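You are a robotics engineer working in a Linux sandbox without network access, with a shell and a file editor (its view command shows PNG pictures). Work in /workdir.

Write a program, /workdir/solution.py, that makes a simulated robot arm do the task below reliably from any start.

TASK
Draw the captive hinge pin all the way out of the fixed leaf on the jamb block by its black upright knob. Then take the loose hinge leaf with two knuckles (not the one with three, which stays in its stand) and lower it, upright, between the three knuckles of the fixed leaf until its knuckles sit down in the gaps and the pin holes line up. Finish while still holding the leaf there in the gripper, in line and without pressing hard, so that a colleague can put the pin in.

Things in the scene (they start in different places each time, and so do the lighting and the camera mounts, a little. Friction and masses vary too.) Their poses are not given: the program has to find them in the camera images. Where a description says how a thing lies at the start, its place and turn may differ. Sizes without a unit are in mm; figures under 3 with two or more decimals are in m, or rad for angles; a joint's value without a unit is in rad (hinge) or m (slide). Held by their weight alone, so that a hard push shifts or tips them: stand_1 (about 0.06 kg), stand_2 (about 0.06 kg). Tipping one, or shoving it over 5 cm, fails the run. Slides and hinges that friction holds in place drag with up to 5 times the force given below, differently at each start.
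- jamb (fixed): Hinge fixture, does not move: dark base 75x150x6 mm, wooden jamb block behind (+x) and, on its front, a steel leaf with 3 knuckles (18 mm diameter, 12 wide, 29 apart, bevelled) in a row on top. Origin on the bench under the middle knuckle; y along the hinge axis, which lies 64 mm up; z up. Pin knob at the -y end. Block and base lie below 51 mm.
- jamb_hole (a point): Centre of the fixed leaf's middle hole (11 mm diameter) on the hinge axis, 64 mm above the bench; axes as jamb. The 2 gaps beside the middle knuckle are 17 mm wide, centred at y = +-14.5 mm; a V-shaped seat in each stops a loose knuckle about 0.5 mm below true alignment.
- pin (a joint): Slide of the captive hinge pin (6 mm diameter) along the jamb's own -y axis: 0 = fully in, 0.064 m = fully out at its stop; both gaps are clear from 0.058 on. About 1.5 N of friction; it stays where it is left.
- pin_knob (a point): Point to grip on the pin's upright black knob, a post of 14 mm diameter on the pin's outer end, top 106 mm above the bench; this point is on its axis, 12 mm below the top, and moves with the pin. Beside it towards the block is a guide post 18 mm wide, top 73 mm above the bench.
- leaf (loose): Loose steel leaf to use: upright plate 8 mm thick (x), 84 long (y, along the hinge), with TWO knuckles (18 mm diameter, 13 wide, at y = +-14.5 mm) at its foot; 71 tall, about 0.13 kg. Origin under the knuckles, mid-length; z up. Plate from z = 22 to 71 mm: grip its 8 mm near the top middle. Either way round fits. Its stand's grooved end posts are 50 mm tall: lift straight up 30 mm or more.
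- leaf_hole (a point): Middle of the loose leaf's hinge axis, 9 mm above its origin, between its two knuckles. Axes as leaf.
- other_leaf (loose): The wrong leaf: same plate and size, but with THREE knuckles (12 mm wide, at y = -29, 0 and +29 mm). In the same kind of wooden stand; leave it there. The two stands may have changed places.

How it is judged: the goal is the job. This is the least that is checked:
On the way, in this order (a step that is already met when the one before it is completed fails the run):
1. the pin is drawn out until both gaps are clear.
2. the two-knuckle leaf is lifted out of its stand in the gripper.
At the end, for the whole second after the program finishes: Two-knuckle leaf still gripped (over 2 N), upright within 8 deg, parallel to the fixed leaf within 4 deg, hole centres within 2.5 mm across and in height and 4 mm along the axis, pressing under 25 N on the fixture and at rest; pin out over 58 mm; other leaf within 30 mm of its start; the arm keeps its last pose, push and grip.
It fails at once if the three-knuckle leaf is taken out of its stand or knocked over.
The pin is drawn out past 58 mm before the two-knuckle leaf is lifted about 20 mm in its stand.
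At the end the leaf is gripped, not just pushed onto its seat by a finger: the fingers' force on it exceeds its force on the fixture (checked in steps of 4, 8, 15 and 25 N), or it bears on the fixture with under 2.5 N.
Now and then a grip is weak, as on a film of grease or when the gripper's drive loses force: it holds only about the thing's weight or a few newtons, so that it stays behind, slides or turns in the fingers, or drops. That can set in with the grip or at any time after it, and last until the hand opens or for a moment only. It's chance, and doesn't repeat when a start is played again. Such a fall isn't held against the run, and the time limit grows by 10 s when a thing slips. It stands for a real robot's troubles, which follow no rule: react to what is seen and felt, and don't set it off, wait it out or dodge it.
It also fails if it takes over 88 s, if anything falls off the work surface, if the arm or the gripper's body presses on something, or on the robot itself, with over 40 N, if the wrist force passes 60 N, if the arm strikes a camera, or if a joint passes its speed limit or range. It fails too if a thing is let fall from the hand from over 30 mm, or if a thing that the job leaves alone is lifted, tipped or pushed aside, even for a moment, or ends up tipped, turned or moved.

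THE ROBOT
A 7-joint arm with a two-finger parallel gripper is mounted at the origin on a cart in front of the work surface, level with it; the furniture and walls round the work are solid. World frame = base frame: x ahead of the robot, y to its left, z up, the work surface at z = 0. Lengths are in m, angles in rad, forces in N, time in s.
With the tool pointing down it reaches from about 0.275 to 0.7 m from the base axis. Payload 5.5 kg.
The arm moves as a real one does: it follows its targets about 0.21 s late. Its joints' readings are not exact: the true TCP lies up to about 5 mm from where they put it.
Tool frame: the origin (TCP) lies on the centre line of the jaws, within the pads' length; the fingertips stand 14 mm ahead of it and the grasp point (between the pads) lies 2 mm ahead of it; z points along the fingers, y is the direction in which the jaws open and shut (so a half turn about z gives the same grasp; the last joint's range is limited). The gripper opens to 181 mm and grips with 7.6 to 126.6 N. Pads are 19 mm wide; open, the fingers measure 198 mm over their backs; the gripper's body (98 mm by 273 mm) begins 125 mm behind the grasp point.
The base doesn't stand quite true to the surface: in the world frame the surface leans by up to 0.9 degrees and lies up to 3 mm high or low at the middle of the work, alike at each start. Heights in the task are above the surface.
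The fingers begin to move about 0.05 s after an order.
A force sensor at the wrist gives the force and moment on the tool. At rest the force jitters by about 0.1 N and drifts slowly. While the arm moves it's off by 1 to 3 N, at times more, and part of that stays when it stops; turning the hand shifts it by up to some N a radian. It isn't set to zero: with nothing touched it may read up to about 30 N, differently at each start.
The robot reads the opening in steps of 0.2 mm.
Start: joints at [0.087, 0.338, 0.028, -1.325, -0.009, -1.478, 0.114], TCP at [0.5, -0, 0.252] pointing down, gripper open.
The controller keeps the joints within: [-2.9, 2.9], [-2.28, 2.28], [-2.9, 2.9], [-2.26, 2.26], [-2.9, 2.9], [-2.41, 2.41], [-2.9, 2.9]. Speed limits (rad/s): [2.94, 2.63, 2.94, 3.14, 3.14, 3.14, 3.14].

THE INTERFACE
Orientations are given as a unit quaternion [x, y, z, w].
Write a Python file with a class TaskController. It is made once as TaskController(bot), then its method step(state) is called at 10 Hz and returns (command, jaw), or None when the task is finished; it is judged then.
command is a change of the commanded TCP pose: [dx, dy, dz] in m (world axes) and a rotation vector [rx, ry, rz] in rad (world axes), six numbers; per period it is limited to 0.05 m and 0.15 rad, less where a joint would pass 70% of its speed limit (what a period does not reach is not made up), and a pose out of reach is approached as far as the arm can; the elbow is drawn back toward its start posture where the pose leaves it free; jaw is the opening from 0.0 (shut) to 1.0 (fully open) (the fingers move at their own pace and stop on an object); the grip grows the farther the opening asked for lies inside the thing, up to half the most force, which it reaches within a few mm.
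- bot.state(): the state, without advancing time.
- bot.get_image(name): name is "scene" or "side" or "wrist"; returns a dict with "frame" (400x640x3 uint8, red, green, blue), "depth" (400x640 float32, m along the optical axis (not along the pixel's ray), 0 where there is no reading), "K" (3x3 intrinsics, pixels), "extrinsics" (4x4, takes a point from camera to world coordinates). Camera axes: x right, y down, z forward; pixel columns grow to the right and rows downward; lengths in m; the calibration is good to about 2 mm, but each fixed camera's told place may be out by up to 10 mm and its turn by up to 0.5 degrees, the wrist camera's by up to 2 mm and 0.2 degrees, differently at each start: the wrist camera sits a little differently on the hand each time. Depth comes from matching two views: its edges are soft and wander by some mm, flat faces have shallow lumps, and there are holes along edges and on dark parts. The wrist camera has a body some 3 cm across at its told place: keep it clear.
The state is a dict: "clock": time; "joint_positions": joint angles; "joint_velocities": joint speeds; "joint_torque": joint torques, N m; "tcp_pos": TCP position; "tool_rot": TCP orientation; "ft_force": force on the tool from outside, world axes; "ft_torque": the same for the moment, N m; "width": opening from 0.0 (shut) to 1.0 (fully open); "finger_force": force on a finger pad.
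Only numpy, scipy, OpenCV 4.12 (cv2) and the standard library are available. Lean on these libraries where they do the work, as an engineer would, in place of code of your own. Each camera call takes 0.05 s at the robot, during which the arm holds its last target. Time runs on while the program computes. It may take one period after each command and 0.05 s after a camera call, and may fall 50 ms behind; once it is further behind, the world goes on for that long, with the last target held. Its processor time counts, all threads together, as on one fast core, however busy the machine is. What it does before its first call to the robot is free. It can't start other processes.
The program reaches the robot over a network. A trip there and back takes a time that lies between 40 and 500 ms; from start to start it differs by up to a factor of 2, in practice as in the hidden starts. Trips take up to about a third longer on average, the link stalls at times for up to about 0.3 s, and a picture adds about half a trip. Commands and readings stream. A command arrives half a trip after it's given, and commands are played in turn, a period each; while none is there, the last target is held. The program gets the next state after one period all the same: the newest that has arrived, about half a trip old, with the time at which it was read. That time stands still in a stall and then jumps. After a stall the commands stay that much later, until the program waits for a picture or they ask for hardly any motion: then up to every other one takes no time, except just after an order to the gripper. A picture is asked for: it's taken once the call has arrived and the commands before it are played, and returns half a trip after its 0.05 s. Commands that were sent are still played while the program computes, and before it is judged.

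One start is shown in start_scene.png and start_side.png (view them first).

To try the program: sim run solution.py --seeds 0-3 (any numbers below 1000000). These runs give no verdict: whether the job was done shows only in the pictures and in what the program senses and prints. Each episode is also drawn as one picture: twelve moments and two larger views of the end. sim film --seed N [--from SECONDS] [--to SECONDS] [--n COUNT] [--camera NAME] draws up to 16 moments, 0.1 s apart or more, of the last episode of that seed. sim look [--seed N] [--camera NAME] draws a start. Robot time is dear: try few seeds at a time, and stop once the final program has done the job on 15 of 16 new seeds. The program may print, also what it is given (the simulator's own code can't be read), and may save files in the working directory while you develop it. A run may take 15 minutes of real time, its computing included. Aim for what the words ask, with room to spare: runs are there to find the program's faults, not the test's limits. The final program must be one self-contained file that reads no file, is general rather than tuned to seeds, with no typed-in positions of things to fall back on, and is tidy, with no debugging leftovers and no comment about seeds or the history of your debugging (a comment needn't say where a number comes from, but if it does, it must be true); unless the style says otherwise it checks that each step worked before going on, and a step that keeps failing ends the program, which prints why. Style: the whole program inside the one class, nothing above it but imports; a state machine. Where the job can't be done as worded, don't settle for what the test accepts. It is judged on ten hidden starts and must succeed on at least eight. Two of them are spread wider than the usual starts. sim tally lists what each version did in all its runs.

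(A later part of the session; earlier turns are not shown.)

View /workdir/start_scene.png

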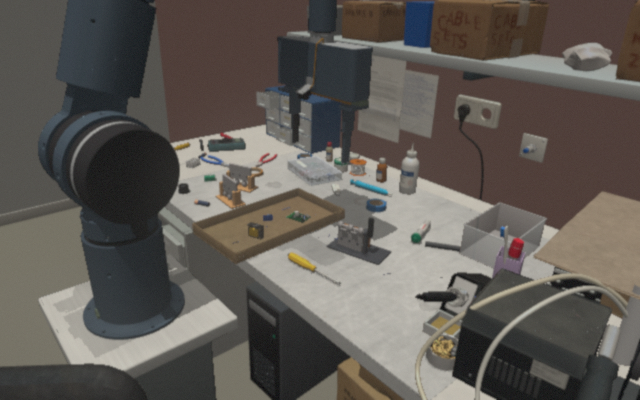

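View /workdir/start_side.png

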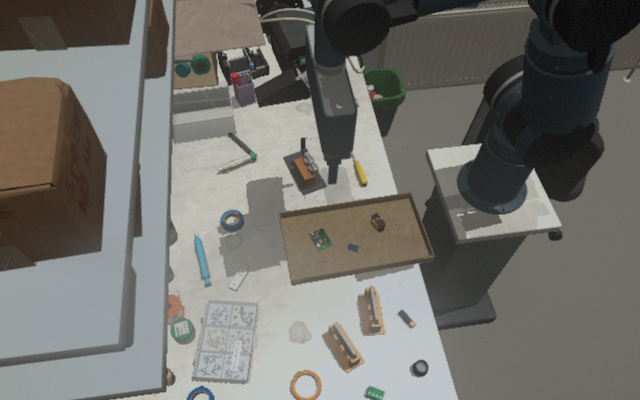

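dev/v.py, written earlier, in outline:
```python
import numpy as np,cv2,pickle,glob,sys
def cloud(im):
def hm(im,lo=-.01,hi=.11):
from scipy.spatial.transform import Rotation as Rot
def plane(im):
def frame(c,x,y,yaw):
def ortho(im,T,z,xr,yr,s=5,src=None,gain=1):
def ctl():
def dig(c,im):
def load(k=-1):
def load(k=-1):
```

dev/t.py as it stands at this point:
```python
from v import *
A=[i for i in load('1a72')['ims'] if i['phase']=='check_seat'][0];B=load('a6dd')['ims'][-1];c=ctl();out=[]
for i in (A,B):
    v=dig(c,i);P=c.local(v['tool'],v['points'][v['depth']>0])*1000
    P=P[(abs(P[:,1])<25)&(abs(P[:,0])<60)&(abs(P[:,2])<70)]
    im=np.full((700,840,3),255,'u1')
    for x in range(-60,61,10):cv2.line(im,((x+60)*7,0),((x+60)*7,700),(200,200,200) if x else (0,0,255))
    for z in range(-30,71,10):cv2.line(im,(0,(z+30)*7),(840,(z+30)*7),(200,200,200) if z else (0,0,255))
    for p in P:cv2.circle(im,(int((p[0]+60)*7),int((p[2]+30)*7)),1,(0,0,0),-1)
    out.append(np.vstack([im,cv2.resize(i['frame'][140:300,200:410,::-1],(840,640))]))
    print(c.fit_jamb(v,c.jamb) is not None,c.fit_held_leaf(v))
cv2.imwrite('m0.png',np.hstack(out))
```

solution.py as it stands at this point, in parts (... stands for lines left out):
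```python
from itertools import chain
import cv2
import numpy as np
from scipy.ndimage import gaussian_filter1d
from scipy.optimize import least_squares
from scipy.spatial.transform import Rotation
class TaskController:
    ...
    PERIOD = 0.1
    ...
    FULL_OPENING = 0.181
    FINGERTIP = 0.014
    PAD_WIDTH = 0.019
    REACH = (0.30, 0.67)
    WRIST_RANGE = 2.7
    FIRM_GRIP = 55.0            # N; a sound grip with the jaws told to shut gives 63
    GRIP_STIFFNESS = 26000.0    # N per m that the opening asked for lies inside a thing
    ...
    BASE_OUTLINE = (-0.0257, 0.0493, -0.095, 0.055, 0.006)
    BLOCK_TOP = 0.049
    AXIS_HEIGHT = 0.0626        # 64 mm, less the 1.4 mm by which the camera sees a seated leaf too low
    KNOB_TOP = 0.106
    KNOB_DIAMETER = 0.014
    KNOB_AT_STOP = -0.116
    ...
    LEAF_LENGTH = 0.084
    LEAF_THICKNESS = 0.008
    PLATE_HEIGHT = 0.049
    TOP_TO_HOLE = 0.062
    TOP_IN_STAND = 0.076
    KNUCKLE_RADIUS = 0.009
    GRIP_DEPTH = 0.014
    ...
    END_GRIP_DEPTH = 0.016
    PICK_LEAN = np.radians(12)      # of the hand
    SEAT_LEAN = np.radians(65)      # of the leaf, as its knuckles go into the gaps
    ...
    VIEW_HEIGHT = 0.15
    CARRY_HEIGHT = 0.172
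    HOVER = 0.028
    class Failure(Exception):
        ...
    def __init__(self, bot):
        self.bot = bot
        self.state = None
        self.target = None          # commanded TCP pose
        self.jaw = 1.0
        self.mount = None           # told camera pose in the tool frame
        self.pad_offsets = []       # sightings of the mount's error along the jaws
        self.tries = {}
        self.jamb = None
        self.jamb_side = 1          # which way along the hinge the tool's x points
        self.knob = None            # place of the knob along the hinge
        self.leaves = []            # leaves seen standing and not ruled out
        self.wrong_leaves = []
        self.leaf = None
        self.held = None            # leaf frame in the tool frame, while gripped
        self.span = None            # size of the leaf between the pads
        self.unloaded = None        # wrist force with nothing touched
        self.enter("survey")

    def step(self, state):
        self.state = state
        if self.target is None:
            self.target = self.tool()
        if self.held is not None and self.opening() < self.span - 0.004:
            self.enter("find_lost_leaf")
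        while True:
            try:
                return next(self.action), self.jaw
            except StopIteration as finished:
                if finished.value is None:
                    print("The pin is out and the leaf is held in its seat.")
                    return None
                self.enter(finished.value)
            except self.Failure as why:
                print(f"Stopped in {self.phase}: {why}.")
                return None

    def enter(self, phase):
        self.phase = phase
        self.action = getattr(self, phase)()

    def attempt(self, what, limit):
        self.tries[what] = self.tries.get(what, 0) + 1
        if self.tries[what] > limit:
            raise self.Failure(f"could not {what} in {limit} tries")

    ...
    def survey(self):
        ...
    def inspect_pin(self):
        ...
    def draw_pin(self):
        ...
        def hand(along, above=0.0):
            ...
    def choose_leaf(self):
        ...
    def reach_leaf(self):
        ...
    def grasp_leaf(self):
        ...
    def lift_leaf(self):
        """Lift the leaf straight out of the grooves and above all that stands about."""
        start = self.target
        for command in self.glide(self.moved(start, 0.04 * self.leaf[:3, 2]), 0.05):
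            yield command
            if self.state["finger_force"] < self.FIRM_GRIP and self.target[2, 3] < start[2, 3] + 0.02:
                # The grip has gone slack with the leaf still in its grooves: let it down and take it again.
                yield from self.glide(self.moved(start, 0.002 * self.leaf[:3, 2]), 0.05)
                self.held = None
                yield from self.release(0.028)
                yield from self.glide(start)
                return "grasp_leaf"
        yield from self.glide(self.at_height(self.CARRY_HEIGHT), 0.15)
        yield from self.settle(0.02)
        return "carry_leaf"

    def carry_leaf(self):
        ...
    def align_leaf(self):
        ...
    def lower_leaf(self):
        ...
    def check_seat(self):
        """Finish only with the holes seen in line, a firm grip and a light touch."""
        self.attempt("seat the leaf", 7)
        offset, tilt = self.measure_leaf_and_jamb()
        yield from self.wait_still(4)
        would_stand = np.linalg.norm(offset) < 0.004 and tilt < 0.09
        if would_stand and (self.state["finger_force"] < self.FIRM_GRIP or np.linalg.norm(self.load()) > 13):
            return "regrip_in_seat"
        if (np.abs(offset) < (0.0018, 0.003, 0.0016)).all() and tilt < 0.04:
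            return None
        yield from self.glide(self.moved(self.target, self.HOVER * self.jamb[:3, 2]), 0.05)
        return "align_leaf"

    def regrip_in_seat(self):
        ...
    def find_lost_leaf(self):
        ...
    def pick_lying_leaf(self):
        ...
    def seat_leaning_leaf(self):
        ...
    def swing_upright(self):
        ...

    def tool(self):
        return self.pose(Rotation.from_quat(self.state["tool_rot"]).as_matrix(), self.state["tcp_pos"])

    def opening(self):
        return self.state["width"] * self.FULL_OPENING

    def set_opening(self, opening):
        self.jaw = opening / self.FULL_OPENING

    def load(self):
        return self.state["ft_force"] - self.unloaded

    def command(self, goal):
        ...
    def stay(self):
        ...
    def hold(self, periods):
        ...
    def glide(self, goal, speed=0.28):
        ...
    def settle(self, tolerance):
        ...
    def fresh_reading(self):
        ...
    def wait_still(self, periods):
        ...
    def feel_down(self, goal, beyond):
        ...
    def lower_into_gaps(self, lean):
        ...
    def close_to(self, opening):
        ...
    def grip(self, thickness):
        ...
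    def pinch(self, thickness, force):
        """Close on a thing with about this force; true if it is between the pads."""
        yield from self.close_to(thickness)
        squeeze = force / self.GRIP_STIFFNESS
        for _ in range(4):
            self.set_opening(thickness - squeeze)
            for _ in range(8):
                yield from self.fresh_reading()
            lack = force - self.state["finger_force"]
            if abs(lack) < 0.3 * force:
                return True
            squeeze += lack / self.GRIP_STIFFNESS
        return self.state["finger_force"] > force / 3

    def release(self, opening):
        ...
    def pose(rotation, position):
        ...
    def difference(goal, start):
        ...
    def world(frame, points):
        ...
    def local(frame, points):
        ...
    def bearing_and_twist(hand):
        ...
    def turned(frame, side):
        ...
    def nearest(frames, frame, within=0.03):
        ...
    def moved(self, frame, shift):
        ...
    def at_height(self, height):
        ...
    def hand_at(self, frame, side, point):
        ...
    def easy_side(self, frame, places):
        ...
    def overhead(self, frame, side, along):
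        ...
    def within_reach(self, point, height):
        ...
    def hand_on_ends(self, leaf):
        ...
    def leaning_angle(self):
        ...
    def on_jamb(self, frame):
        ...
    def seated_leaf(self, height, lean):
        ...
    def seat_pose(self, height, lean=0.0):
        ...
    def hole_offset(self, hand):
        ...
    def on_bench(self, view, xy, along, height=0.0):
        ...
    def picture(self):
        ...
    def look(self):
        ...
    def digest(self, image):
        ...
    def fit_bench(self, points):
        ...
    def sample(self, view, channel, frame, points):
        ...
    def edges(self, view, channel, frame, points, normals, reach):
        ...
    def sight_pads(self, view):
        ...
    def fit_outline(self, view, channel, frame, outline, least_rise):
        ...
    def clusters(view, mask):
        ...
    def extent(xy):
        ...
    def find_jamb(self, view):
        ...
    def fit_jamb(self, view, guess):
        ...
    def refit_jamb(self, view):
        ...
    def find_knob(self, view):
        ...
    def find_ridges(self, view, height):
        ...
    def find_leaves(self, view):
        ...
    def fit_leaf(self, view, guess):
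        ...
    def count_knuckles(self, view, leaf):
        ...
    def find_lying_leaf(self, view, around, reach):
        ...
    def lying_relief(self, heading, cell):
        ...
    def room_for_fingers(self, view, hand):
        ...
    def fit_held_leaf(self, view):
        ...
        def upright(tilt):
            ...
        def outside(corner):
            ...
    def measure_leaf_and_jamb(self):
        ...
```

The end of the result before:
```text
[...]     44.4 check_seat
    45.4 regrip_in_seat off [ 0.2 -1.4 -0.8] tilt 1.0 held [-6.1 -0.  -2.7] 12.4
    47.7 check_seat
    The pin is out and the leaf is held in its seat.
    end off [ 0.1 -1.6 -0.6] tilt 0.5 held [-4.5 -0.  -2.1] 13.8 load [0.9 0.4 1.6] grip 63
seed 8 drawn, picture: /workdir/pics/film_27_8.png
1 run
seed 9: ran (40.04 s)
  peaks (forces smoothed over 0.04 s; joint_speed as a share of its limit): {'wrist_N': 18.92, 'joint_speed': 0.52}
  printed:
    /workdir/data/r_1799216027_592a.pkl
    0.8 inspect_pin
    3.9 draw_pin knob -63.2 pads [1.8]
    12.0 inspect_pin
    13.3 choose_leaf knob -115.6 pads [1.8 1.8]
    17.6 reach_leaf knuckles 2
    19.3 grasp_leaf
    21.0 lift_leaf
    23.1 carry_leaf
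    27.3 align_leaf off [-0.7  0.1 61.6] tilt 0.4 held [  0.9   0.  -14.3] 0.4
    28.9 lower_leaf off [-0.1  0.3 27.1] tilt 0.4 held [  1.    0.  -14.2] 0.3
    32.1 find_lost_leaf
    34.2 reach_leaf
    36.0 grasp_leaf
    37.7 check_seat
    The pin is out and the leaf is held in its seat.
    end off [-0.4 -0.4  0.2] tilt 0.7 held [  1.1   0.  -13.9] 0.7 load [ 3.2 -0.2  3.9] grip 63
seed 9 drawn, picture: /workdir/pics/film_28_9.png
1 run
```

```bash
cd /workdir; python3 - <<'E'
s=open('solution.py').read()
def rep(a,b,n=1):
    global s
    assert s.count(a)>=1,a
    s=s.replace(a,b)
i=s.index("        if self.held is not None and self.opening()");j=s.index("    def enter(")
s=s[:i]+'''        while True:
            if self.leaf_gone():
                self.enter("find_lost_leaf")
            try:
                return next(self.action), self.jaw
            except StopIteration as finished:
                if finished.value is None:
                    return None
                self.enter(finished.value)
            except self.Failure as why:
                if not self.leaf_gone():
                    print(f"Stopped in {self.phase}: {why}.")
                    return None

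'''+s[j:]
rep('''    def set_opening(''','''    def leaf_gone(self):
        return self.held is not None and self.opening() < self.span - 0.004

    def set_opening(''')
rep('''and tilt < 0.04:
            return None''','''and tilt < 0.04:
            print(f"Ready for the pin: holes {np.round(1000 * offset, 1)} mm apart (across, along, up), "
                  f"leaf {np.degrees(tilt):.1f} deg off, pressing with {np.linalg.norm(self.load()):.0f} N.")
            return None''')
rep('''        self.tries[what] = self.tries.get(what, 0) + 1
''','''        """Count a try at a step, and give up if it keeps failing."""
        self.tries[what] = self.tries.get(what, 0) + 1
''')
rep('''        self.held = None
        self.attempt("keep hold of the leaf", 4)
''','''        self.held = None
        print("The leaf has left the fingers; looking for it.")
        self.attempt("keep hold of the leaf", 4)
''')
rep('''let it down and take it again.
''','''let it down and take it again.
                print("The grip has gone slack; gripping again.")
''')
open('solution.py','w').write(s)
import cv2,numpy as np
cv2.imwrite('m0.png',np.vstack([cv2.imread(f'pics/film_{k}.png')[675:] for k in('26_3','27_8','28_9')]))
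E
cat solution.py; awk 'length>122' solution.py | wc -l
```

View /workdir/m0.png

```text
from itertools import chain

import cv2
import numpy as np
from scipy.ndimage import gaussian_filter1d
from scipy.optimize import least_squares
from scipy.spatial.transform import Rotation


class TaskController:
    """Draws the hinge pin, then seats and holds the two-knuckle leaf.

    A state machine: each state is a generator method that yields one command a
    period and returns the name of the next state, or None when the job is done.

        survey -> inspect_pin <-> draw_pin
        inspect_pin -> choose_leaf -> reach_leaf -> grasp_leaf <-> lift_leaf -> carry_leaf
        carry_leaf -> align_leaf -> lower_leaf -> check_seat -> done
        check_seat -> regrip_in_seat or align_leaf, if it finds fault
        leaf gone from the fingers -> find_lost_leaf -> choose_leaf, reach_leaf or pick_lying_leaf
        pick_lying_leaf -> seat_leaning_leaf -> swing_upright -> check_seat

    Frames are 4x4 matrices with x across the hinge, y along it and z up. A leaf's
    frame lies in the middle of its top edge. All is seen with the wrist camera.
    """

    PERIOD = 0.1

    # Arm and gripper
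    FULL_OPENING = 0.181
    FINGERTIP = 0.014
    PAD_WIDTH = 0.019
    REACH = (0.30, 0.67)
    WRIST_RANGE = 2.7
    FIRM_GRIP = 55.0            # N; a sound grip with the jaws told to shut gives 63
    GRIP_STIFFNESS = 26000.0    # N per m that the opening asked for lies inside a thing

    # Fixture, in its own frame
    BASE_OUTLINE = (-0.0257, 0.0493, -0.095, 0.055, 0.006)
    BLOCK_TOP = 0.049
    AXIS_HEIGHT = 0.0626        # 64 mm, less the 1.4 mm by which the camera sees a seated leaf too low
    KNOB_TOP = 0.106
    KNOB_DIAMETER = 0.014
    KNOB_AT_STOP = -0.116

    # Loose leaf
    LEAF_LENGTH = 0.084
    LEAF_THICKNESS = 0.008
    PLATE_HEIGHT = 0.049
    TOP_TO_HOLE = 0.062
    TOP_IN_STAND = 0.076
    KNUCKLE_RADIUS = 0.009
    GRIP_DEPTH = 0.014

    # Taking up a fallen leaf by its ends
    END_GRIP_DEPTH = 0.016
    PICK_LEAN = np.radians(12)      # of the hand
    SEAT_LEAN = np.radians(65)      # of the leaf, as its knuckles go into the gaps

    # Heights of the TCP, and of the leaf's hole over the hinge axis
    VIEW_HEIGHT = 0.15
    CARRY_HEIGHT = 0.172
    HOVER = 0.028

    class Failure(Exception):
        """A step cannot be done; the message says why."""

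    def __init__(self, bot):
        self.bot = bot
        self.state = None
        self.target = None          # commanded TCP pose
        self.jaw = 1.0
        self.mount = None           # told camera pose in the tool frame
        self.pad_offsets = []       # sightings of the mount's error along the jaws
        self.tries = {}
        self.jamb = None
        self.jamb_side = 1          # which way along the hinge the tool's x points
        self.knob = None            # place of the knob along the hinge
        self.leaves = []            # leaves seen standing and not ruled out
        self.wrong_leaves = []
        self.leaf = None
        self.held = None            # leaf frame in the tool frame, while gripped
        self.span = None            # size of the leaf between the pads
        self.unloaded = None        # wrist force with nothing touched
        self.enter("survey")

    def step(self, state):
        self.state = state
        if self.target is None:
            self.target = self.tool()
        while True:
            if self.leaf_gone():
                self.enter("find_lost_leaf")
            try:
                return next(self.action), self.jaw
            except StopIteration as finished:
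                if finished.value is None:
                    return None
                self.enter(finished.value)
            except self.Failure as why:
                if not self.leaf_gone():
                    print(f"Stopped in {self.phase}: {why}.")
                    return None

    def enter(self, phase):
        self.phase = phase
        self.action = getattr(self, phase)()

    def attempt(self, what, limit):
        """Count a try at a step, and give up if it keeps failing."""
        self.tries[what] = self.tries.get(what, 0) + 1
        if self.tries[what] > limit:
            raise self.Failure(f"could not {what} in {limit} tries")

    # ------------------------------------------------------------------ states

    def survey(self):
        """Find the fixture and both leaves, from more viewpoints if need be."""
        start = self.target
        positions = []
        for _ in range(5):
            yield from self.hold(1)
            positions.append(self.state["tcp_pos"])
        rest = self.pose(self.tool()[:3, :3], np.median(positions, axis=0))
        for shift in (None, (-0.09, 0.03, 0.07), (-0.03, 0.2, 0.05), (-0.03, -0.15, 0.05)):
            if shift is not None:
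                yield from self.glide(self.moved(start, shift))
                yield from self.settle(0.003)
            image = self.picture()
            if self.mount is None:
                self.mount = np.linalg.inv(rest) @ image["extrinsics"]
            view = self.digest(image)
            if self.jamb is None:
                self.jamb = self.find_jamb(view)
            self.leaves += [leaf for leaf in self.find_leaves(view) if self.nearest(self.leaves, leaf) is None]
            if self.jamb is not None and len(self.leaves) >= 2:
                break
        if self.jamb is None or not self.leaves:
            raise self.Failure("the fixture or the leaves are not to be seen")
        self.jamb_side = self.easy_side(self.jamb, (self.KNOB_AT_STOP - 0.01, 0.0))
        return "inspect_pin"

    def inspect_pin(self):
        """Measure the fixture from above and see how far out the pin is."""
        self.attempt("get the pin out", 6)
        self.set_opening(0.11)
        yield from self.glide(self.overhead(self.jamb, self.jamb_side, -0.045))
        yield from self.settle(0.002)
        view = self.look()
        guess = self.find_jamb(view)
        jamb = self.fit_jamb(view, self.jamb if guess is None else guess)
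        if jamb is None:
            return "inspect_pin"
        self.jamb = jamb
        self.knob = self.find_knob(view)
        if self.knob is None:
            return "inspect_pin"
        return "choose_leaf" if self.knob < self.KNOB_AT_STOP + 0.0035 else "draw_pin"

    def draw_pin(self):
        """Grip the knob and pull it against its stop."""
        def hand(along, above=0.0):
            return self.hand_at(self.jamb, self.jamb_side, (0, along, self.KNOB_TOP - 0.010 + above))

        self.set_opening(0.04)
        yield from self.glide(hand(self.knob, 0.04))
        yield from self.glide(hand(self.knob), 0.08)
        yield from self.settle(0.001)
        zero = self.state["ft_force"]
        # A light grip lets the pads slide on the knob before the arm's path errors load the wrist.
        if (yield from self.pinch(self.KNOB_DIAMETER, 10 + 3 * self.tries["get the pin out"])):
            # The last 5 mm take up the give of the arm and the pads.
            for command in chain(self.glide(hand(self.KNOB_AT_STOP - 0.0055), 0.04), self.wait_still(10)):
                yield command
                if np.linalg.norm(self.state["ft_force"] - zero) > 35:
                    break
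        yield from self.release(0.04)
        yield from self.glide(self.at_height(self.VIEW_HEIGHT), 0.15)
        return "inspect_pin"

    def choose_leaf(self):
        """Look down on the standing leaves in turn until one shows two knuckles."""
        self.attempt("find and grip the two-knuckle leaf", 8)
        if not self.leaves:
            raise self.Failure("no standing leaf has two knuckles")
        self.set_opening(0.11)
        guess = self.leaves.pop(0)
        guess = self.turned(guess, self.easy_side(guess, (0.0,)))
        yield from self.glide(self.overhead(guess, 1, 0.0))
        yield from self.settle(0.002)
        view = self.look()
        seen = self.find_leaves(view)
        found = self.nearest(seen, guess)
        if found is not None:
            guess = self.turned(found, np.sign(found[:3, 1] @ guess[:3, 1]))
        leaf = None if found is None else self.fit_leaf(view, guess)
        knuckles = None if leaf is None else self.count_knuckles(view, leaf)
        if knuckles == 2:
            self.leaf = leaf
            return "reach_leaf"
        (self.wrong_leaves if knuckles == 3 else self.leaves).append(guess)
        self.leaves += [other for other in seen if self.nearest(self.leaves + self.wrong_leaves, other) is None]
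        return "choose_leaf"

    def reach_leaf(self):
        """Bring the open jaws down over the top middle of the plate."""
        self.set_opening(0.028)
        yield from self.glide(self.hand_at(self.leaf, 1, (0, 0, 0.04)))
        yield from self.glide(self.hand_at(self.leaf, 1, (0, 0, -self.GRIP_DEPTH)), 0.09)
        return "grasp_leaf"

    def grasp_leaf(self):
        self.attempt("get a firm grip on the leaf", 8)
        yield from self.settle(0.0012)
        self.unloaded = self.state["ft_force"]
        if (yield from self.grip(self.LEAF_THICKNESS)):
            self.held, self.span = np.linalg.inv(self.tool()) @ self.leaf, self.LEAF_THICKNESS
            return "check_seat" if self.on_jamb(self.leaf) else "lift_leaf"
        between_pads = abs(self.opening() - self.LEAF_THICKNESS) < 0.003
        yield from self.release(0.028)
        return "grasp_leaf" if between_pads else "find_lost_leaf"

    def lift_leaf(self):
        """Lift the leaf straight out of the grooves and above all that stands about."""
        start = self.target
        for command in self.glide(self.moved(start, 0.04 * self.leaf[:3, 2]), 0.05):
            yield command
            if self.state["finger_force"] < self.FIRM_GRIP and self.target[2, 3] < start[2, 3] + 0.02:
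                # The grip has gone slack with the leaf still in its grooves: let it down and take it again.
                print("The grip has gone slack; gripping again.")
                yield from self.glide(self.moved(start, 0.002 * self.leaf[:3, 2]), 0.05)
                self.held = None
                yield from self.release(0.028)
                yield from self.glide(start)
                return "grasp_leaf"
        yield from self.glide(self.at_height(self.CARRY_HEIGHT), 0.15)
        yield from self.settle(0.02)
        return "carry_leaf"

    def carry_leaf(self):
        over = self.hand_at(self.jamb, self.jamb_side, (0, 0, self.CARRY_HEIGHT))
        yield from self.glide(over)
        yield from self.settle(0.004)
        self.measure_leaf_and_jamb()
        return "align_leaf"

    def align_leaf(self):
        """Hover over the gaps, and measure leaf and fixture in one picture."""
        self.attempt("line the leaf up", 6)
        yield from self.glide(self.seat_pose(self.HOVER), 0.1)
        yield from self.settle(0.001)
        offset, tilt = self.measure_leaf_and_jamb()
        if np.linalg.norm(offset - (0, 0, self.HOVER)) > 0.005 or tilt > 0.05:
            return "align_leaf"
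        self.unloaded = self.state["ft_force"]
        return "lower_leaf"

    def lower_leaf(self):
        yield from self.lower_into_gaps(0.0)
        return "check_seat"

    def check_seat(self):
        """Finish only with the holes seen in line, a firm grip and a light touch."""
        self.attempt("seat the leaf", 7)
        offset, tilt = self.measure_leaf_and_jamb()
        yield from self.wait_still(4)
        would_stand = np.linalg.norm(offset) < 0.004 and tilt < 0.09
        if would_stand and (self.state["finger_force"] < self.FIRM_GRIP or np.linalg.norm(self.load()) > 13):
            return "regrip_in_seat"
        if (np.abs(offset) < (0.0018, 0.003, 0.0016)).all() and tilt < 0.04:
            print(f"Ready for the pin: holes {np.round(1000 * offset, 1)} mm apart (across, along, up), "
                  f"leaf {np.degrees(tilt):.1f} deg off, pressing with {np.linalg.norm(self.load()):.0f} N.")
            return None
        yield from self.glide(self.moved(self.target, self.HOVER * self.jamb[:3, 2]), 0.05)
        return "align_leaf"

    def regrip_in_seat(self):
        """Loosen the jaws so that the leaf rests by its own weight, and close them again."""
        weak = self.state["finger_force"] < self.FIRM_GRIP
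        yield from self.release(self.span + (0.006 if weak else 0.002))
        yield from self.wait_still(4)
        yield from self.grip(self.span)
        yield self.stay()
        return "check_seat"

    def find_lost_leaf(self):
        """Look down on where the leaf left the fingers: it may stand in its stand or the gaps, or lie flat."""
        self.held = None
        print("The leaf has left the fingers; looking for it.")
        self.attempt("keep hold of the leaf", 4)
        spot = self.pose(np.eye(3), self.state["tcp_pos"] * (1, 1, 0))
        yield from self.glide(self.at_height(self.CARRY_HEIGHT), 0.15)
        self.set_opening(0.11)
        over = self.overhead(self.jamb, self.jamb_side, 0.0)
        over[:3, 3] = self.within_reach(spot[:3, 3] - over[:3, :2] @ self.mount[:2, 3], self.CARRY_HEIGHT)
        yield from self.glide(over)
        yield from self.settle(0.002)
        view = self.look()
        top = self.AXIS_HEIGHT + self.TOP_TO_HOLE
        if any(self.on_jamb(ridge) for ridge in self.find_ridges(view, top)):
            self.jamb = self.refit_jamb(view)
            self.jamb_side = self.easy_side(self.jamb, (0.0,))
            self.leaf = self.seated_leaf(0.0, 0.0)
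            return "reach_leaf"
        standing = self.nearest(self.find_leaves(view), self.leaf)
        if standing is not None:
            self.leaves = [standing]
            return "choose_leaf"
        self.leaf = self.find_lying_leaf(view, spot[:2, 3], 0.2)
        return "pick_lying_leaf"

    def pick_lying_leaf(self):
        """Take a leaf that lies flat by its ends, near its top edge, with the fingertips down on the bench."""
        self.set_opening(self.LEAF_LENGTH + 0.011)
        hand = self.hand_on_ends(self.leaf)
        yield from self.glide(self.pose(hand[:3, :3], (*hand[:2, 3], self.CARRY_HEIGHT)))
        yield from self.glide(self.moved(hand, (0, 0, 0.11)))
        yield from self.settle(0.002)
        view = self.look()
        self.leaf = self.find_lying_leaf(view, self.leaf[:2, 3], 0.12)
        hand = self.hand_on_ends(self.leaf)
        if not self.room_for_fingers(view, hand):
            raise self.Failure("the fallen leaf lies too close to other things to be gripped")
        yield from self.glide(self.moved(hand, (0, 0, 0.012)), 0.1)
        yield from self.settle(0.002)
        self.unloaded = self.state["ft_force"]
        yield from self.feel_down(hand, 0.002)
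        while not (yield from self.grip(self.LEAF_LENGTH)):
            self.attempt("get a firm grip on the fallen leaf", 2)
            yield from self.release(self.LEAF_LENGTH + 0.011)
        leaf = self.turned(self.leaf, -np.sign(self.leaf[:3, 1] @ hand[:3, 1]))
        self.held, self.span = np.linalg.inv(self.tool()) @ leaf, self.LEAF_LENGTH
< truncated lines 333-658 >
.../ matrix[0, 0], (rows - matrix[1, 2]) / matrix[1, 1], np.ones_like(rows)])
        points = cv2.transform((rays * depth[..., None]).astype(np.float32), view["camera"][:3])
        bench = self.fit_bench(points[::4, ::4][(depth[::4, ::4] > 0) & (view["wood"][::4, ::4] < 0.1)])
        height = points[..., 2] - points[..., :2] @ bench[:2] - bench[2]
        hand = (depth > 0) & (points[..., 2] > view["tool"][2, 3] - self.FINGERTIP - 0.005)
        hand = cv2.dilate(hand.astype(np.uint8), np.ones((9, 9), np.uint8)) > 0
        view.update(points=points, bench=bench, height=np.where((depth > 0) & ~hand, height, np.nan).astype(np.float32))
        return view

    def fit_bench(self, points):
        """Slopes and level of the bench plane."""
        low = points[np.abs(points[:, 2]) < 0.02].astype(float)
        if len(low) < 200:
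            raise self.Failure("the bench is not in view")
        basis = np.c_[low[:, :2], np.ones(len(low))]
        bench = np.array([0, 0, np.median(low[:, 2])])
        for band in (0.008, 0.005, 0.003, 0.002, 0.0015, 0.0015, 0.0015):
            near = np.abs(basis @ bench - low[:, 2]) < band
            bench = np.linalg.lstsq(basis[near], low[near, 2], rcond=None)[0]
        return bench

    def sample(self, view, channel, frame, points):
        """Values of an image channel where a 2-D grid of a frame's points appears."""
        seen = self.local(view["camera"], self.world(frame, points)) @ view["K"].T
        pixels = (seen[..., :2] / seen[..., 2:]).astype(np.float32)
        return cv2.remap(view[channel], pixels, None, cv2.INTER_LINEAR, borderValue=np.nan)

    def edges(self, view, channel, frame, points, normals, reach):
        """Offset along each normal at which the channel rises most steeply, and that rise per mm."""
        step, rim = 0.00025, 8
        offsets = np.arange(-reach - rim * step, reach + rim * step, step)
        profile = self.sample(view, channel, frame, points[:, None] + offsets[:, None] * normals[:, None])
        slope = np.nan_to_num(gaussian_filter1d(profile, 3, axis=1, order=1)[:, rim:-rim]) / (1000 * step)
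        best = slope.argmax(axis=1)
        return offsets[rim:-rim][best], slope.max(axis=1) * (best > 0) * (best < slope.shape[1] - 1)

    def sight_pads(self, view):
        """The open pads lie evenly about the TCP, which shows the camera mount's sideways error."""
        if self.opening() < 0.08 or abs(self.opening() - self.jaw * self.FULL_OPENING) > 0.002:
            return
        offsets = []
        for side in (1, -1):
            tip = np.array([(x, side * self.opening() / 2, self.FINGERTIP) for x in np.linspace(-0.006, 0.006, 13)])
            offset, rise = self.edges(view, "grey", view["tool"], tip, np.tile([0, -side, 0], (13, 1)), 0.005)
            if np.median(rise) < 5:
                return
            offsets.append(-side * np.median(offset))
        if abs(offsets[0] - offsets[1]) < 0.003:
            self.pad_offsets.append(np.mean(offsets))

    def fit_outline(self, view, channel, frame, outline, least_rise):
        """Shift and turn a frame until its level rectangle lies on the picture's edges."""
        x0, x1, y0, y1, z = outline
        xs, ys = np.linspace(x0 + 0.002, x1 - 0.002, 24), np.linspace(y0 + 0.002, y1 - 0.002, 40)
        points = np.array([(x, y, z) for x in (x0, x1) for y in ys] + [(x, y, z) for y in (y0, y1) for x in xs])
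        normals = np.repeat([[-1.0, 0, 0], [1, 0, 0], [0, -1, 0], [0, 1, 0]], [40, 40, 24, 24], axis=0)
        # Unknowns: shift in x and y, turn, and the blur's common bias of all edges (kept near zero).
        effect = np.c_[normals[:, :2], np.cross(points, normals)[:, 2], np.ones(len(points))]
        for reach in (0.007, 0.003, 0.002):
            offset, rise = self.edges(view, channel, frame, points, normals, reach)
            good = rise > least_rise
            rows, wanted = np.vstack([effect[good], [0, 0, 0, 1]]), np.r_[offset[good], 0]
            fit = least_squares(lambda q: rows @ q - wanted, np.zeros(4), jac=lambda q: rows, loss="cauchy",
                                f_scale=0.0004, x_scale=[0.001, 0.001, 0.02, 0.001], gtol=1e-14)
            frame = frame @ self.pose(Rotation.from_rotvec([0, 0, fit.x[2]]).as_matrix(), [*fit.x[:2], 0])
        agree = good & (np.abs(effect @ fit.x - offset) < 0.0008)
        return frame if agree[:80].sum() >= 25 and agree[80:].sum() >= 10 else None

    @staticmethod
    def clusters(view, mask):
        """Groups of the masked points that touch when seen from above: their places and heights."""
        mask = mask & (np.hypot(view["points"][..., 0], view["points"][..., 1]) < 0.8)
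        xy, heights = view["points"][mask][:, :2].astype(float), view["height"][mask]
        cells = tuple(((xy + 0.8) / 0.003).astype(int).T)
        grid = np.zeros((540, 540), np.uint8)
        grid[cells] = 1
        labels = cv2.connectedComponents(grid)[1][cells]
        return [(xy[labels == n], heights[labels == n]) for n in np.flatnonzero(np.bincount(labels) >= 40)]

    @staticmethod
    def extent(xy):
        """Middle, long direction, length and width of a patch of points."""
        mean = xy.mean(axis=0)
        axes = np.linalg.eigh(np.cov(xy.T))[1][:, ::-1]
        low, high = np.percentile((xy - mean) @ axes, [1, 99], axis=0)
        return mean + axes @ (low + high) / 2, axes[:, 0], *(high - low)

    def find_jamb(self, view):
        """Rough frame of the fixture: a wooden block with a row of knuckles along one side."""
        height = view["height"]
        for xy, _ in self.clusters(view, (view["wood"] > 0.15) & (np.abs(height - self.BLOCK_TOP) < 0.006)):
            middle, along, length, width = self.extent(xy)
            if not (0.065 < length < 0.095 and 0.02 < width < 0.048):
                continue
            block = self.on_bench(view, middle, along)
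            row = self.local(block, view["points"][(height > 0.062) & (height < 0.08)])
            row = row[(np.abs(row[:, :2]) < 0.04).all(axis=1)]
            if len(row) >= 30 and abs(across := np.median(row[:, 0])) > 0.012:
                return self.on_bench(view, self.world(block, (across, 0, 0))[:2], -np.sign(across) * along)
        return None

    def fit_jamb(self, view, guess):
        """Exact frame of the fixture, from the outline of its dark base."""
        return self.fit_outline(view, "grey", self.on_bench(view, guess[:2, 3], guess[:2, 1]), self.BASE_OUTLINE, 5)

    def refit_jamb(self, view):
        """The fixture's frame from this view, or as last measured if too little of it shows."""
        jamb = self.fit_jamb(view, self.jamb)
        return self.jamb if jamb is None else jamb

    def find_knob(self, view):
        top = self.local(self.jamb, view["points"][np.abs(view["height"] - self.KNOB_TOP) < 0.006])
        top = top[(np.abs(top[:, 0]) < 0.012) & (top[:, 1] < 0) & (top[:, 1] > self.KNOB_AT_STOP - 0.02)]
        return np.median(top[:, 1]) if len(top) >= 10 else None

    def find_ridges(self, view, height):
        """Rough frames of upright plates with their top edge at about this height."""
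        ridges = []
        for xy, heights in self.clusters(view, (view["height"] > height - 0.013) & (view["height"] < height + 0.05)):
            top = np.percentile(heights, 80)
            middle, along, length, width = self.extent(xy[heights > top - 0.006])
            if abs(top - height) < 0.01 and 0.07 < length < 0.1 and width < 0.02:
                ridges.append(self.on_bench(view, middle, along, top))
        return ridges

    def find_leaves(self, view):
        """Rough frames of the leaves that are in their stands."""
        return [ridge for ridge in self.find_ridges(view, self.TOP_IN_STAND) if not self.on_jamb(ridge)]

    def fit_leaf(self, view, guess):
        """Exact frame of a standing leaf, from the outline of its top against the wooden stand."""
        x, y = self.LEAF_THICKNESS / 2, self.LEAF_LENGTH / 2
        return self.fit_outline(view, "wood", guess, (-x, x, -y, y, 0), 0.02)

    def count_knuckles(self, view, leaf):
        """2 or 3, by where steel bulges from the plate over the stand's wood; None if unclear."""
        places = np.array([-0.029, -0.0145, 0, 0.0145, 0.029])
        scores = []
        for side in (1, -1):
            patch = np.array([(side * x, y, -self.TOP_TO_HOLE) for x in (0.0065, 0.0075) for y in (-0.002, 0, 0.002)])
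            wood = self.sample(view, "wood", leaf, patch + places[:, None, None] * (0, 1, 0)).mean(axis=1)
            scores.append((wood[::2].min() - wood[1::2].max(), wood[1::2].min() - wood[::2].max()))
        two, three = np.max(scores, axis=0)
        return 2 if two > 0.05 > three else 3 if three > 0.05 > two else None

    def find_lying_leaf(self, view, around, reach):
        """Frame, x upward, of a leaf lying near a place: its relief is matched to a map of the heights."""
        steel = np.isfinite(view["height"]) & (view["height"] < 0.04)
        xy = view["points"][steel][:, :2]
        heights = np.where(view["wood"][steel] < 0.1, np.clip(view["height"][steel], 0, 0.025), 0)
        heading = 0.0
        for cell, half, turns in ((0.002, reach, np.arange(0, 360, 5)), (0.0005, 0.075, np.arange(-5, 6))):
            bins = [centre + np.arange(-half, half + cell / 2, cell) for centre in around]
            total, count = (cv2.GaussianBlur(np.histogram2d(*xy.T, bins, weights=w)[0], (0, 0), 0.0012 / cell)
                            for w in (heights, None))
            ripple = 0.001 * (np.indices(total.shape).sum(axis=0) % 2)      # keeps blank patches from matching
            relief = (total / (count + 1e-6) + ripple).astype(np.float32)
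            matches = []
            for angle in heading + np.radians(turns):
                template = self.lying_relief(angle, cell)
                _, score, _, corner = cv2.minMaxLoc(cv2.matchTemplate(relief, template, cv2.TM_CCOEFF_NORMED))
                matches.append((score, angle, (np.array(corner[::-1]) + len(template) / 2) * cell - half))
            score, heading, shift = max(matches, key=lambda match: match[0])
            around = around + shift

        middle = self.on_bench(view, around, (-np.sin(heading), np.cos(heading)))
        face = self.local(middle, view["points"][steel])
        face = face[(np.abs(face[:, 0] - 0.01) < 0.018) & (np.abs(face[:, 1]) < 0.035)]
        if score < 0.7 or len(face) < 100:
            raise self.Failure("the leaf has fallen and is not to be seen lying flat")
        plane = np.linalg.lstsq(np.c_[face[:, :2], np.ones(len(face))], face[:, 2], rcond=None)[0]
        if np.abs(plane[:2] - (-0.08, 0)).max() > 0.25:
            raise self.Failure("the leaf has fallen and lies askew on something")
        normal = np.r_[-plane[:2], 1] / np.hypot(1, np.hypot(*plane[:2]))
        along = np.cross((1, 0, plane[0]), normal) / np.hypot(1, plane[0])
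        edge = (self.TOP_TO_HOLE + self.KNUCKLE_RADIUS) / 2
        top = np.array([edge, 0, plane @ (edge, 0, 1)]) - normal * self.LEAF_THICKNESS / 2
        return middle @ self.pose(np.c_[normal, along, np.cross(normal, along)], top)

    def lying_relief(self, heading, cell):
        """Heights of a leaf that rests on its knuckles and top edge, with its top towards a heading."""
        x, y = np.meshgrid(*[np.arange(-0.056, 0.056 + cell / 2, cell)] * 2, indexing="ij")
        radius = self.KNUCKLE_RADIUS
        from_hole = x * np.cos(heading) + y * np.sin(heading) + (self.TOP_TO_HOLE - radius) / 2
        aside = np.abs(y * np.cos(heading) - x * np.sin(heading))
        between = (np.abs(aside - 0.0145) < 0.0065)
        plate = (from_hole > self.TOP_TO_HOLE - self.PLATE_HEIGHT) & (aside < self.LEAF_LENGTH / 2)
        flat = (plate | between & (from_hole > 0)) & (from_hole < self.TOP_TO_HOLE)
        face = flat * np.interp(from_hole, (0, self.TOP_TO_HOLE), (radius + self.LEAF_THICKNESS / 2, self.LEAF_THICKNESS))
        knuckles = between * (np.abs(from_hole) < radius) * (radius + np.sqrt(np.abs(radius ** 2 - from_hole ** 2)))
        return cv2.GaussianBlur(np.maximum(face, knuckles).astype(np.float32), (0, 0), 0.0015 / cell)

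    def room_for_fingers(self, view, hand):
        """True if nothing stands where the open fingers would come down."""
        x, y, z = self.local(hand, view["points"][np.isfinite(view["height"])]).T
        beside = np.abs(y) - self.LEAF_LENGTH / 2
        return np.sum((np.abs(x) < 0.012) & (beside > 0.004) & (beside < 0.015 - 0.2 * np.minimum(z, 0)) & (z < 0.006)) < 15

    def fit_held_leaf(self, view):
        """Leaf frame in the tool frame, from the corner between the plate's top and the side the camera sees."""
        by_ends = self.span == self.LEAF_LENGTH
        x, y, z = self.local(view["tool"], view["points"][(view["depth"] > 0) & (view["depth"] < 0.32)]).T
        if by_ends:
            near = (np.abs(y) < 0.025) & (np.abs(x) < 0.025) & (np.abs(z) < 0.035)
        else:
            near = (np.abs(y) < 0.0025) & (x > 0.004) & (x < 0.076) & (z > -0.05) & (z < 0.03)
        profile = np.c_[x, z][near]
        if len(profile) < 40:
            return None

        def upright(tilt):
            return profile @ np.array([[np.cos(tilt), -np.sin(tilt)], [np.sin(tilt), np.cos(tilt)]])

        def outside(corner):
            ahead, down = (upright(corner[2]) - corner[:2]).T
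            return np.maximum(ahead, -down)

        guesses = [(*np.percentile(upright(tilt), (95, 15), axis=0).diagonal(), tilt) for tilt in np.arange(-0.7, 0.7, 0.02)]
        guess = max(guesses, key=lambda corner: (np.abs(outside(corner)) < 0.001).sum())
        fit = least_squares(outside, guess, loss="cauchy", f_scale=0.0005, x_scale=[0.001, 0.001, 0.03], gtol=1e-14)
        side, top, tilt = fit.x
        on_leaf = np.abs(fit.fun) < 0.0015
        on_side = on_leaf & (upright(tilt)[:, 1] > top + 0.005)
        if on_leaf.mean() < 0.6 or on_side.mean() < (0.25 if by_ends else 0.02):
            return None
        ahead, down = np.array([np.cos(tilt), 0, np.sin(tilt)]), np.array([-np.sin(tilt), 0, np.cos(tilt)])
        if by_ends:
            return self.pose(np.c_[ahead, (0, -1, 0), -down], (side - self.LEAF_THICKNESS / 2) * ahead + top * down)
        return self.pose(np.c_[(0, 1, 0), ahead, -down], (side - self.LEAF_LENGTH / 2) * ahead + top * down)

    def measure_leaf_and_jamb(self):
        """Update both from one picture; gives the hole's offset from the hinge axis and the leaf's tilt."""
        for _ in range(3):
            view = self.look()
            jamb, held = self.fit_jamb(view, self.jamb), self.fit_held_leaf(view)
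            if jamb is not None and held is not None:
                self.jamb, self.held = jamb, held
                error = self.difference(self.seat_pose(0.0), view["tool"])
                return self.hole_offset(view["tool"]), np.linalg.norm(error[3:])
        raise self.Failure("the held leaf or the fixture cannot be made out")
2
```

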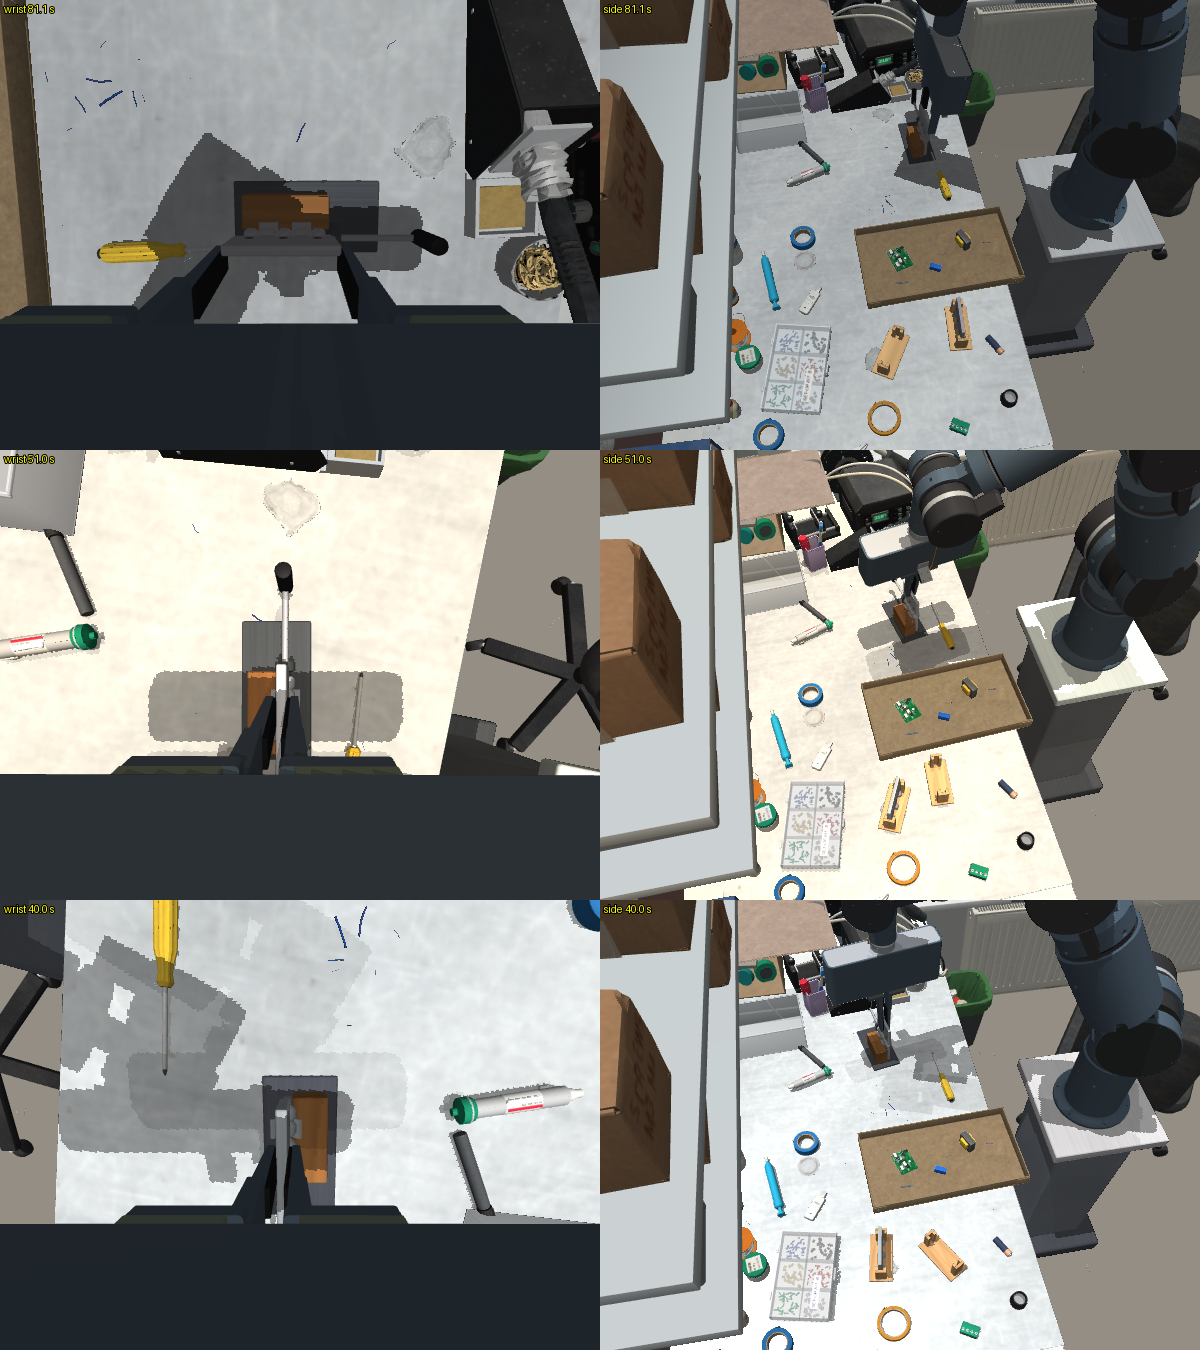

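```bash
cd /workdir; python3 - <<'E'
s=open('solution.py').read()
def rep(a,b):
    global s
    assert s.count(a)>=1,a
    s=s.replace(a,b)
rep('10 + 3 * self.tries["get the pin out"]','11 + 2 * self.tries["get the pin out"]')
rep("            squeeze += lack / self.GRIP_STIFFNESS\n","            squeeze = min(squeeze + lack / self.GRIP_STIFFNESS, 1.5 * force / self.GRIP_STIFFNESS)\n")
rep("""    def grasp_leaf(self):
""","""    def grasp_leaf(self):
        \"\"\"Close the jaws, and go on only if the plate is firmly between them.\"\"\"
""")
rep("""    def carry_leaf(self):
""","""    def carry_leaf(self):
        \"\"\"Take the leaf over the fixture, and see how it sits in the fingers before going down.\"\"\"
""")
rep("""    def lower_leaf(self):
""","""    def lower_leaf(self):
        \"\"\"Lower the upright leaf onto its seats.\"\"\"
""")
open('solution.py','w').write(s)
open('dev/sol_dbg.py','w').write(s.replace("        return 2 if two","        print('   two/three',round(two,2),round(three,2),end='')\n        return 2 if two").replace("        return frame if agree","        print(' agree',agree[:80].sum(),agree[80:].sum(),end='')\n        return frame if agree").replace("        return np.median(top[:, 1]) if","        print(' knobpts',len(top),end='')\n        return np.median(top[:, 1]) if"))
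E
cat > dev/t.py <<'E'
from v import *
from sol_dbg import TaskController as C
for k in ('aeb1','6c94','12b1','ba3e','8a62','cece','7f0c','592a'):
    print('\n',k,end='')
    for i in load(k)['ims']:
        c=C(None);c.span=.008;v=dig(c,i);h=v['height'];w=v['wood']
        if i['phase']=='inspect_pin':
            J=c.fit_jamb(v,c.find_jamb(v));c.jamb=J;c.find_knob(v)
            print(' bench',np.percentile(w[abs(h)<.001],[10,80]).round(2),'block',np.percentile(w[abs(h-.049)<.001],25).round(2),end='\n     ')
        if i['phase']=='choose_leaf':
            L=min(c.find_leaves(v),key=lambda l:np.linalg.norm(l[:2,3]-v['camera'][:2,3]));c.count_knuckles(v,c.fit_leaf(v,L))
        if i['phase'] in('carry_leaf','check_seat'): c.fit_jamb(v,c.jamb)
E
python3 dev/t.py; sed -n 333,420p solution.py
```

```text

 aeb1 agree 76 42 knobpts 111 bench [-0.  0.] block 0.0
      agree 76 45 knobpts 129 bench [-0.  0.] block 0.01
      agree 61 48   two/three 0.26 -0.21 agree 66 48   two/three 0.25 -0.07 agree 67 32 agree 67 26 agree 61 25
 6c94 agree 77 44 knobpts 62 bench [-0.  0.] block 0.03
      agree 80 44 knobpts 79 bench [-0.  0.] block 0.21
      agree 59 48   two/three 0.19 -0.17 agree 67 34 agree 67 24
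 12b1 agree 80 48 knobpts 122 bench [-0.01 -0.  ] block 0.27
      agree 80 46 knobpts 126 bench [-0.01 -0.  ] block 0.25
      agree 51 48   two/three -0.15 0.22 agree 62 48   two/three 0.22 -0.18 agree 66 34 agree 59 27 agree 63 28
 ba3e agree 80 47 knobpts 119 bench [0.   0.01] block 0.35
      agree 80 45 knobpts 116 bench [0.   0.01] block 0.35
      agree 61 48   two/three 0.22 -0.22 agree 67 34 agree 64 28 agree 62 28
 8a62 agree 78 48 knobpts 124 bench [-0.02 -0.  ] block 0.34
      agree 80 45 knobpts 114 bench [-0.02 -0.  ] block 0.33
      agree 61 48   two/three 0.22 -0.21 agree 66 36 agree 66 27 agree 68 26
 cece agree 79 48 knobpts 113 bench [-0.01  0.  ] block 0.35
      agree 78 46 knobpts 60 bench [-0.01  0.  ] block 0.34
      agree 56 48   two/three -0.23 0.23 agree 60 48   two/three 0.26 -0.21 agree 66 35 agree 61 34 agree 67 32
 7f0c agree 80 46 knobpts 111 bench [0.01 0.03] block 0.38
      agree 80 45 knobpts 171 bench [0.01 0.03] block 0.38
      agree 60 48   two/three 0.18 -0.19 agree 80 22 agree 80 20 agree 80 20 agree 71 21 agree 70 22 agree 71 21
 592a agree 74 48 knobpts 119 bench [-0.01  0.  ] block 0.02
      agree 78 46 knobpts 125 bench [-0.01  0.  ] block 0.03
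      agree 59 48   two/three 0.18 -0.16 agree 64 34 agree 62 26            yield from self.release(self.LEAF_LENGTH + 0.011)
        leaf = self.turned(self.leaf, -np.sign(self.leaf[:3, 1] @ hand[:3, 1]))
        self.held, self.span = np.linalg.inv(self.tool()) @ leaf, self.LEAF_LENGTH
        self.held[1, 3] = 0.0
        yield from self.glide(self.at_height(self.CARRY_HEIGHT), 0.15)
        return "seat_leaning_leaf"

    def seat_leaning_leaf(self):
        """Put the knuckles into the gaps with the leaf leaning like an open hinge."""
        lean = self.leaning_angle()
        self.jamb_side = 1 if self.jamb[:2, 0] @ self.jamb[:2, 3] > 0 else -1
        hover = self.seat_pose(self.HOVER, lean)
        # The leaf would hide the fixture from straight above, so look from further back.
        aside = self.within_reach(hover[:3, 3] - 0.09 * hover[:3, 0], self.CARRY_HEIGHT)
        yield from self.glide(self.pose(hover[:3, :3], aside))
        yield from self.settle(0.002)
        self.jamb = self.refit_jamb(self.look())
        yield from self.glide(self.seat_pose(self.HOVER + 0.02, lean))
        yield from self.glide(self.seat_pose(self.HOVER, lean), 0.1)
        yield from self.settle(0.001)
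        self.unloaded = self.state["ft_force"]
        yield from self.lower_into_gaps(lean)
        if self.hole_offset(self.tool())[2] > 0.005:
            raise self.Failure("the fallen leaf's knuckles do not go into the gaps")
        return "swing_upright"

    def swing_upright(self):
        """Swing the leaf up about its seated knuckles; the pads are so light that its weight turns it in them."""
        yield from self.pinch(self.LEAF_LENGTH, 1.8)
        start, lean = self.target, self.leaning_angle()
        pivot = self.world(self.held, (0, 0, -self.END_GRIP_DEPTH))
        error = self.world(start, pivot) - self.world(self.seated_leaf(0.0, lean), (0, 0, -self.END_GRIP_DEPTH))
        upright = self.turned(self.jamb, self.jamb_side) @ np.diag([1.0, -1, -1, 1])
        turn = self.difference(upright, start)[3:]
        for part in np.linspace(0, 1, 35):
            # Nearer upright the seats hold the knuckles sideways, and the pads may press harder.
            lack = np.interp(part, (0.3, 0.8), (1.9, 6.0)) - self.state["finger_force"]
            self.jaw -= 0.12 * lack / self.GRIP_STIFFNESS / self.FULL_OPENING
            # The arc shrinks a little, which keeps the knuckles down in their seats.
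            place = self.world(self.seated_leaf(0.0, lean * (1 - part)), (0, 0, -self.END_GRIP_DEPTH - 0.004 * part))
            rotation = Rotation.from_rotvec(turn * part ** 2).as_matrix() @ start[:3, :3]
            yield self.command(self.pose(rotation, place + error * (1 - part) - rotation @ pivot))
        # The leaf turns about the pads' trailing corners: go on by that much, then centre the pads on it.
        centred = self.target
        ahead = -np.sign(lean) * self.jamb_side * self.jamb[:3, 0]
        yield from self.glide(self.moved(centred, 0.55 * self.PAD_WIDTH * ahead), 0.02)
        yield from self.wait_still(7)
        offset, tilt = self.measure_leaf_and_jamb()
        if np.linalg.norm(offset) > 0.004 or tilt > 0.09:
            # It would not stand by itself, so keep hold of it as it is.
            yield from self.grip(self.LEAF_LENGTH)
            return "check_seat"
        yield from self.release(self.LEAF_LENGTH + 0.005)
        yield from self.glide(centred, 0.05)
        yield from self.wait_still(6)
        yield from self.grip(self.LEAF_LENGTH)
        yield self.stay()
        return "check_seat"

    # ------------------------------------------------------- motion and touch

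    def tool(self):
        return self.pose(Rotation.from_quat(self.state["tool_rot"]).as_matrix(), self.state["tcp_pos"])

    def opening(self):
        return self.state["width"] * self.FULL_OPENING

    def leaf_gone(self):
        return self.held is not None and self.opening() < self.span - 0.004

    def set_opening(self, opening):
        self.jaw = opening / self.FULL_OPENING

    def load(self):
        return self.state["ft_force"] - self.unloaded

    def command(self, goal):
        change = self.difference(goal, self.target)
        self.target = goal
        return change

    def stay(self):
        """Put the target where the hand is, so that the arm stops pushing."""
        return self.command(self.pose(self.target[:3, :3], self.state["tcp_pos"]))

    def hold(self, periods):
        for _ in range(periods):
            yield np.zeros(6)
```

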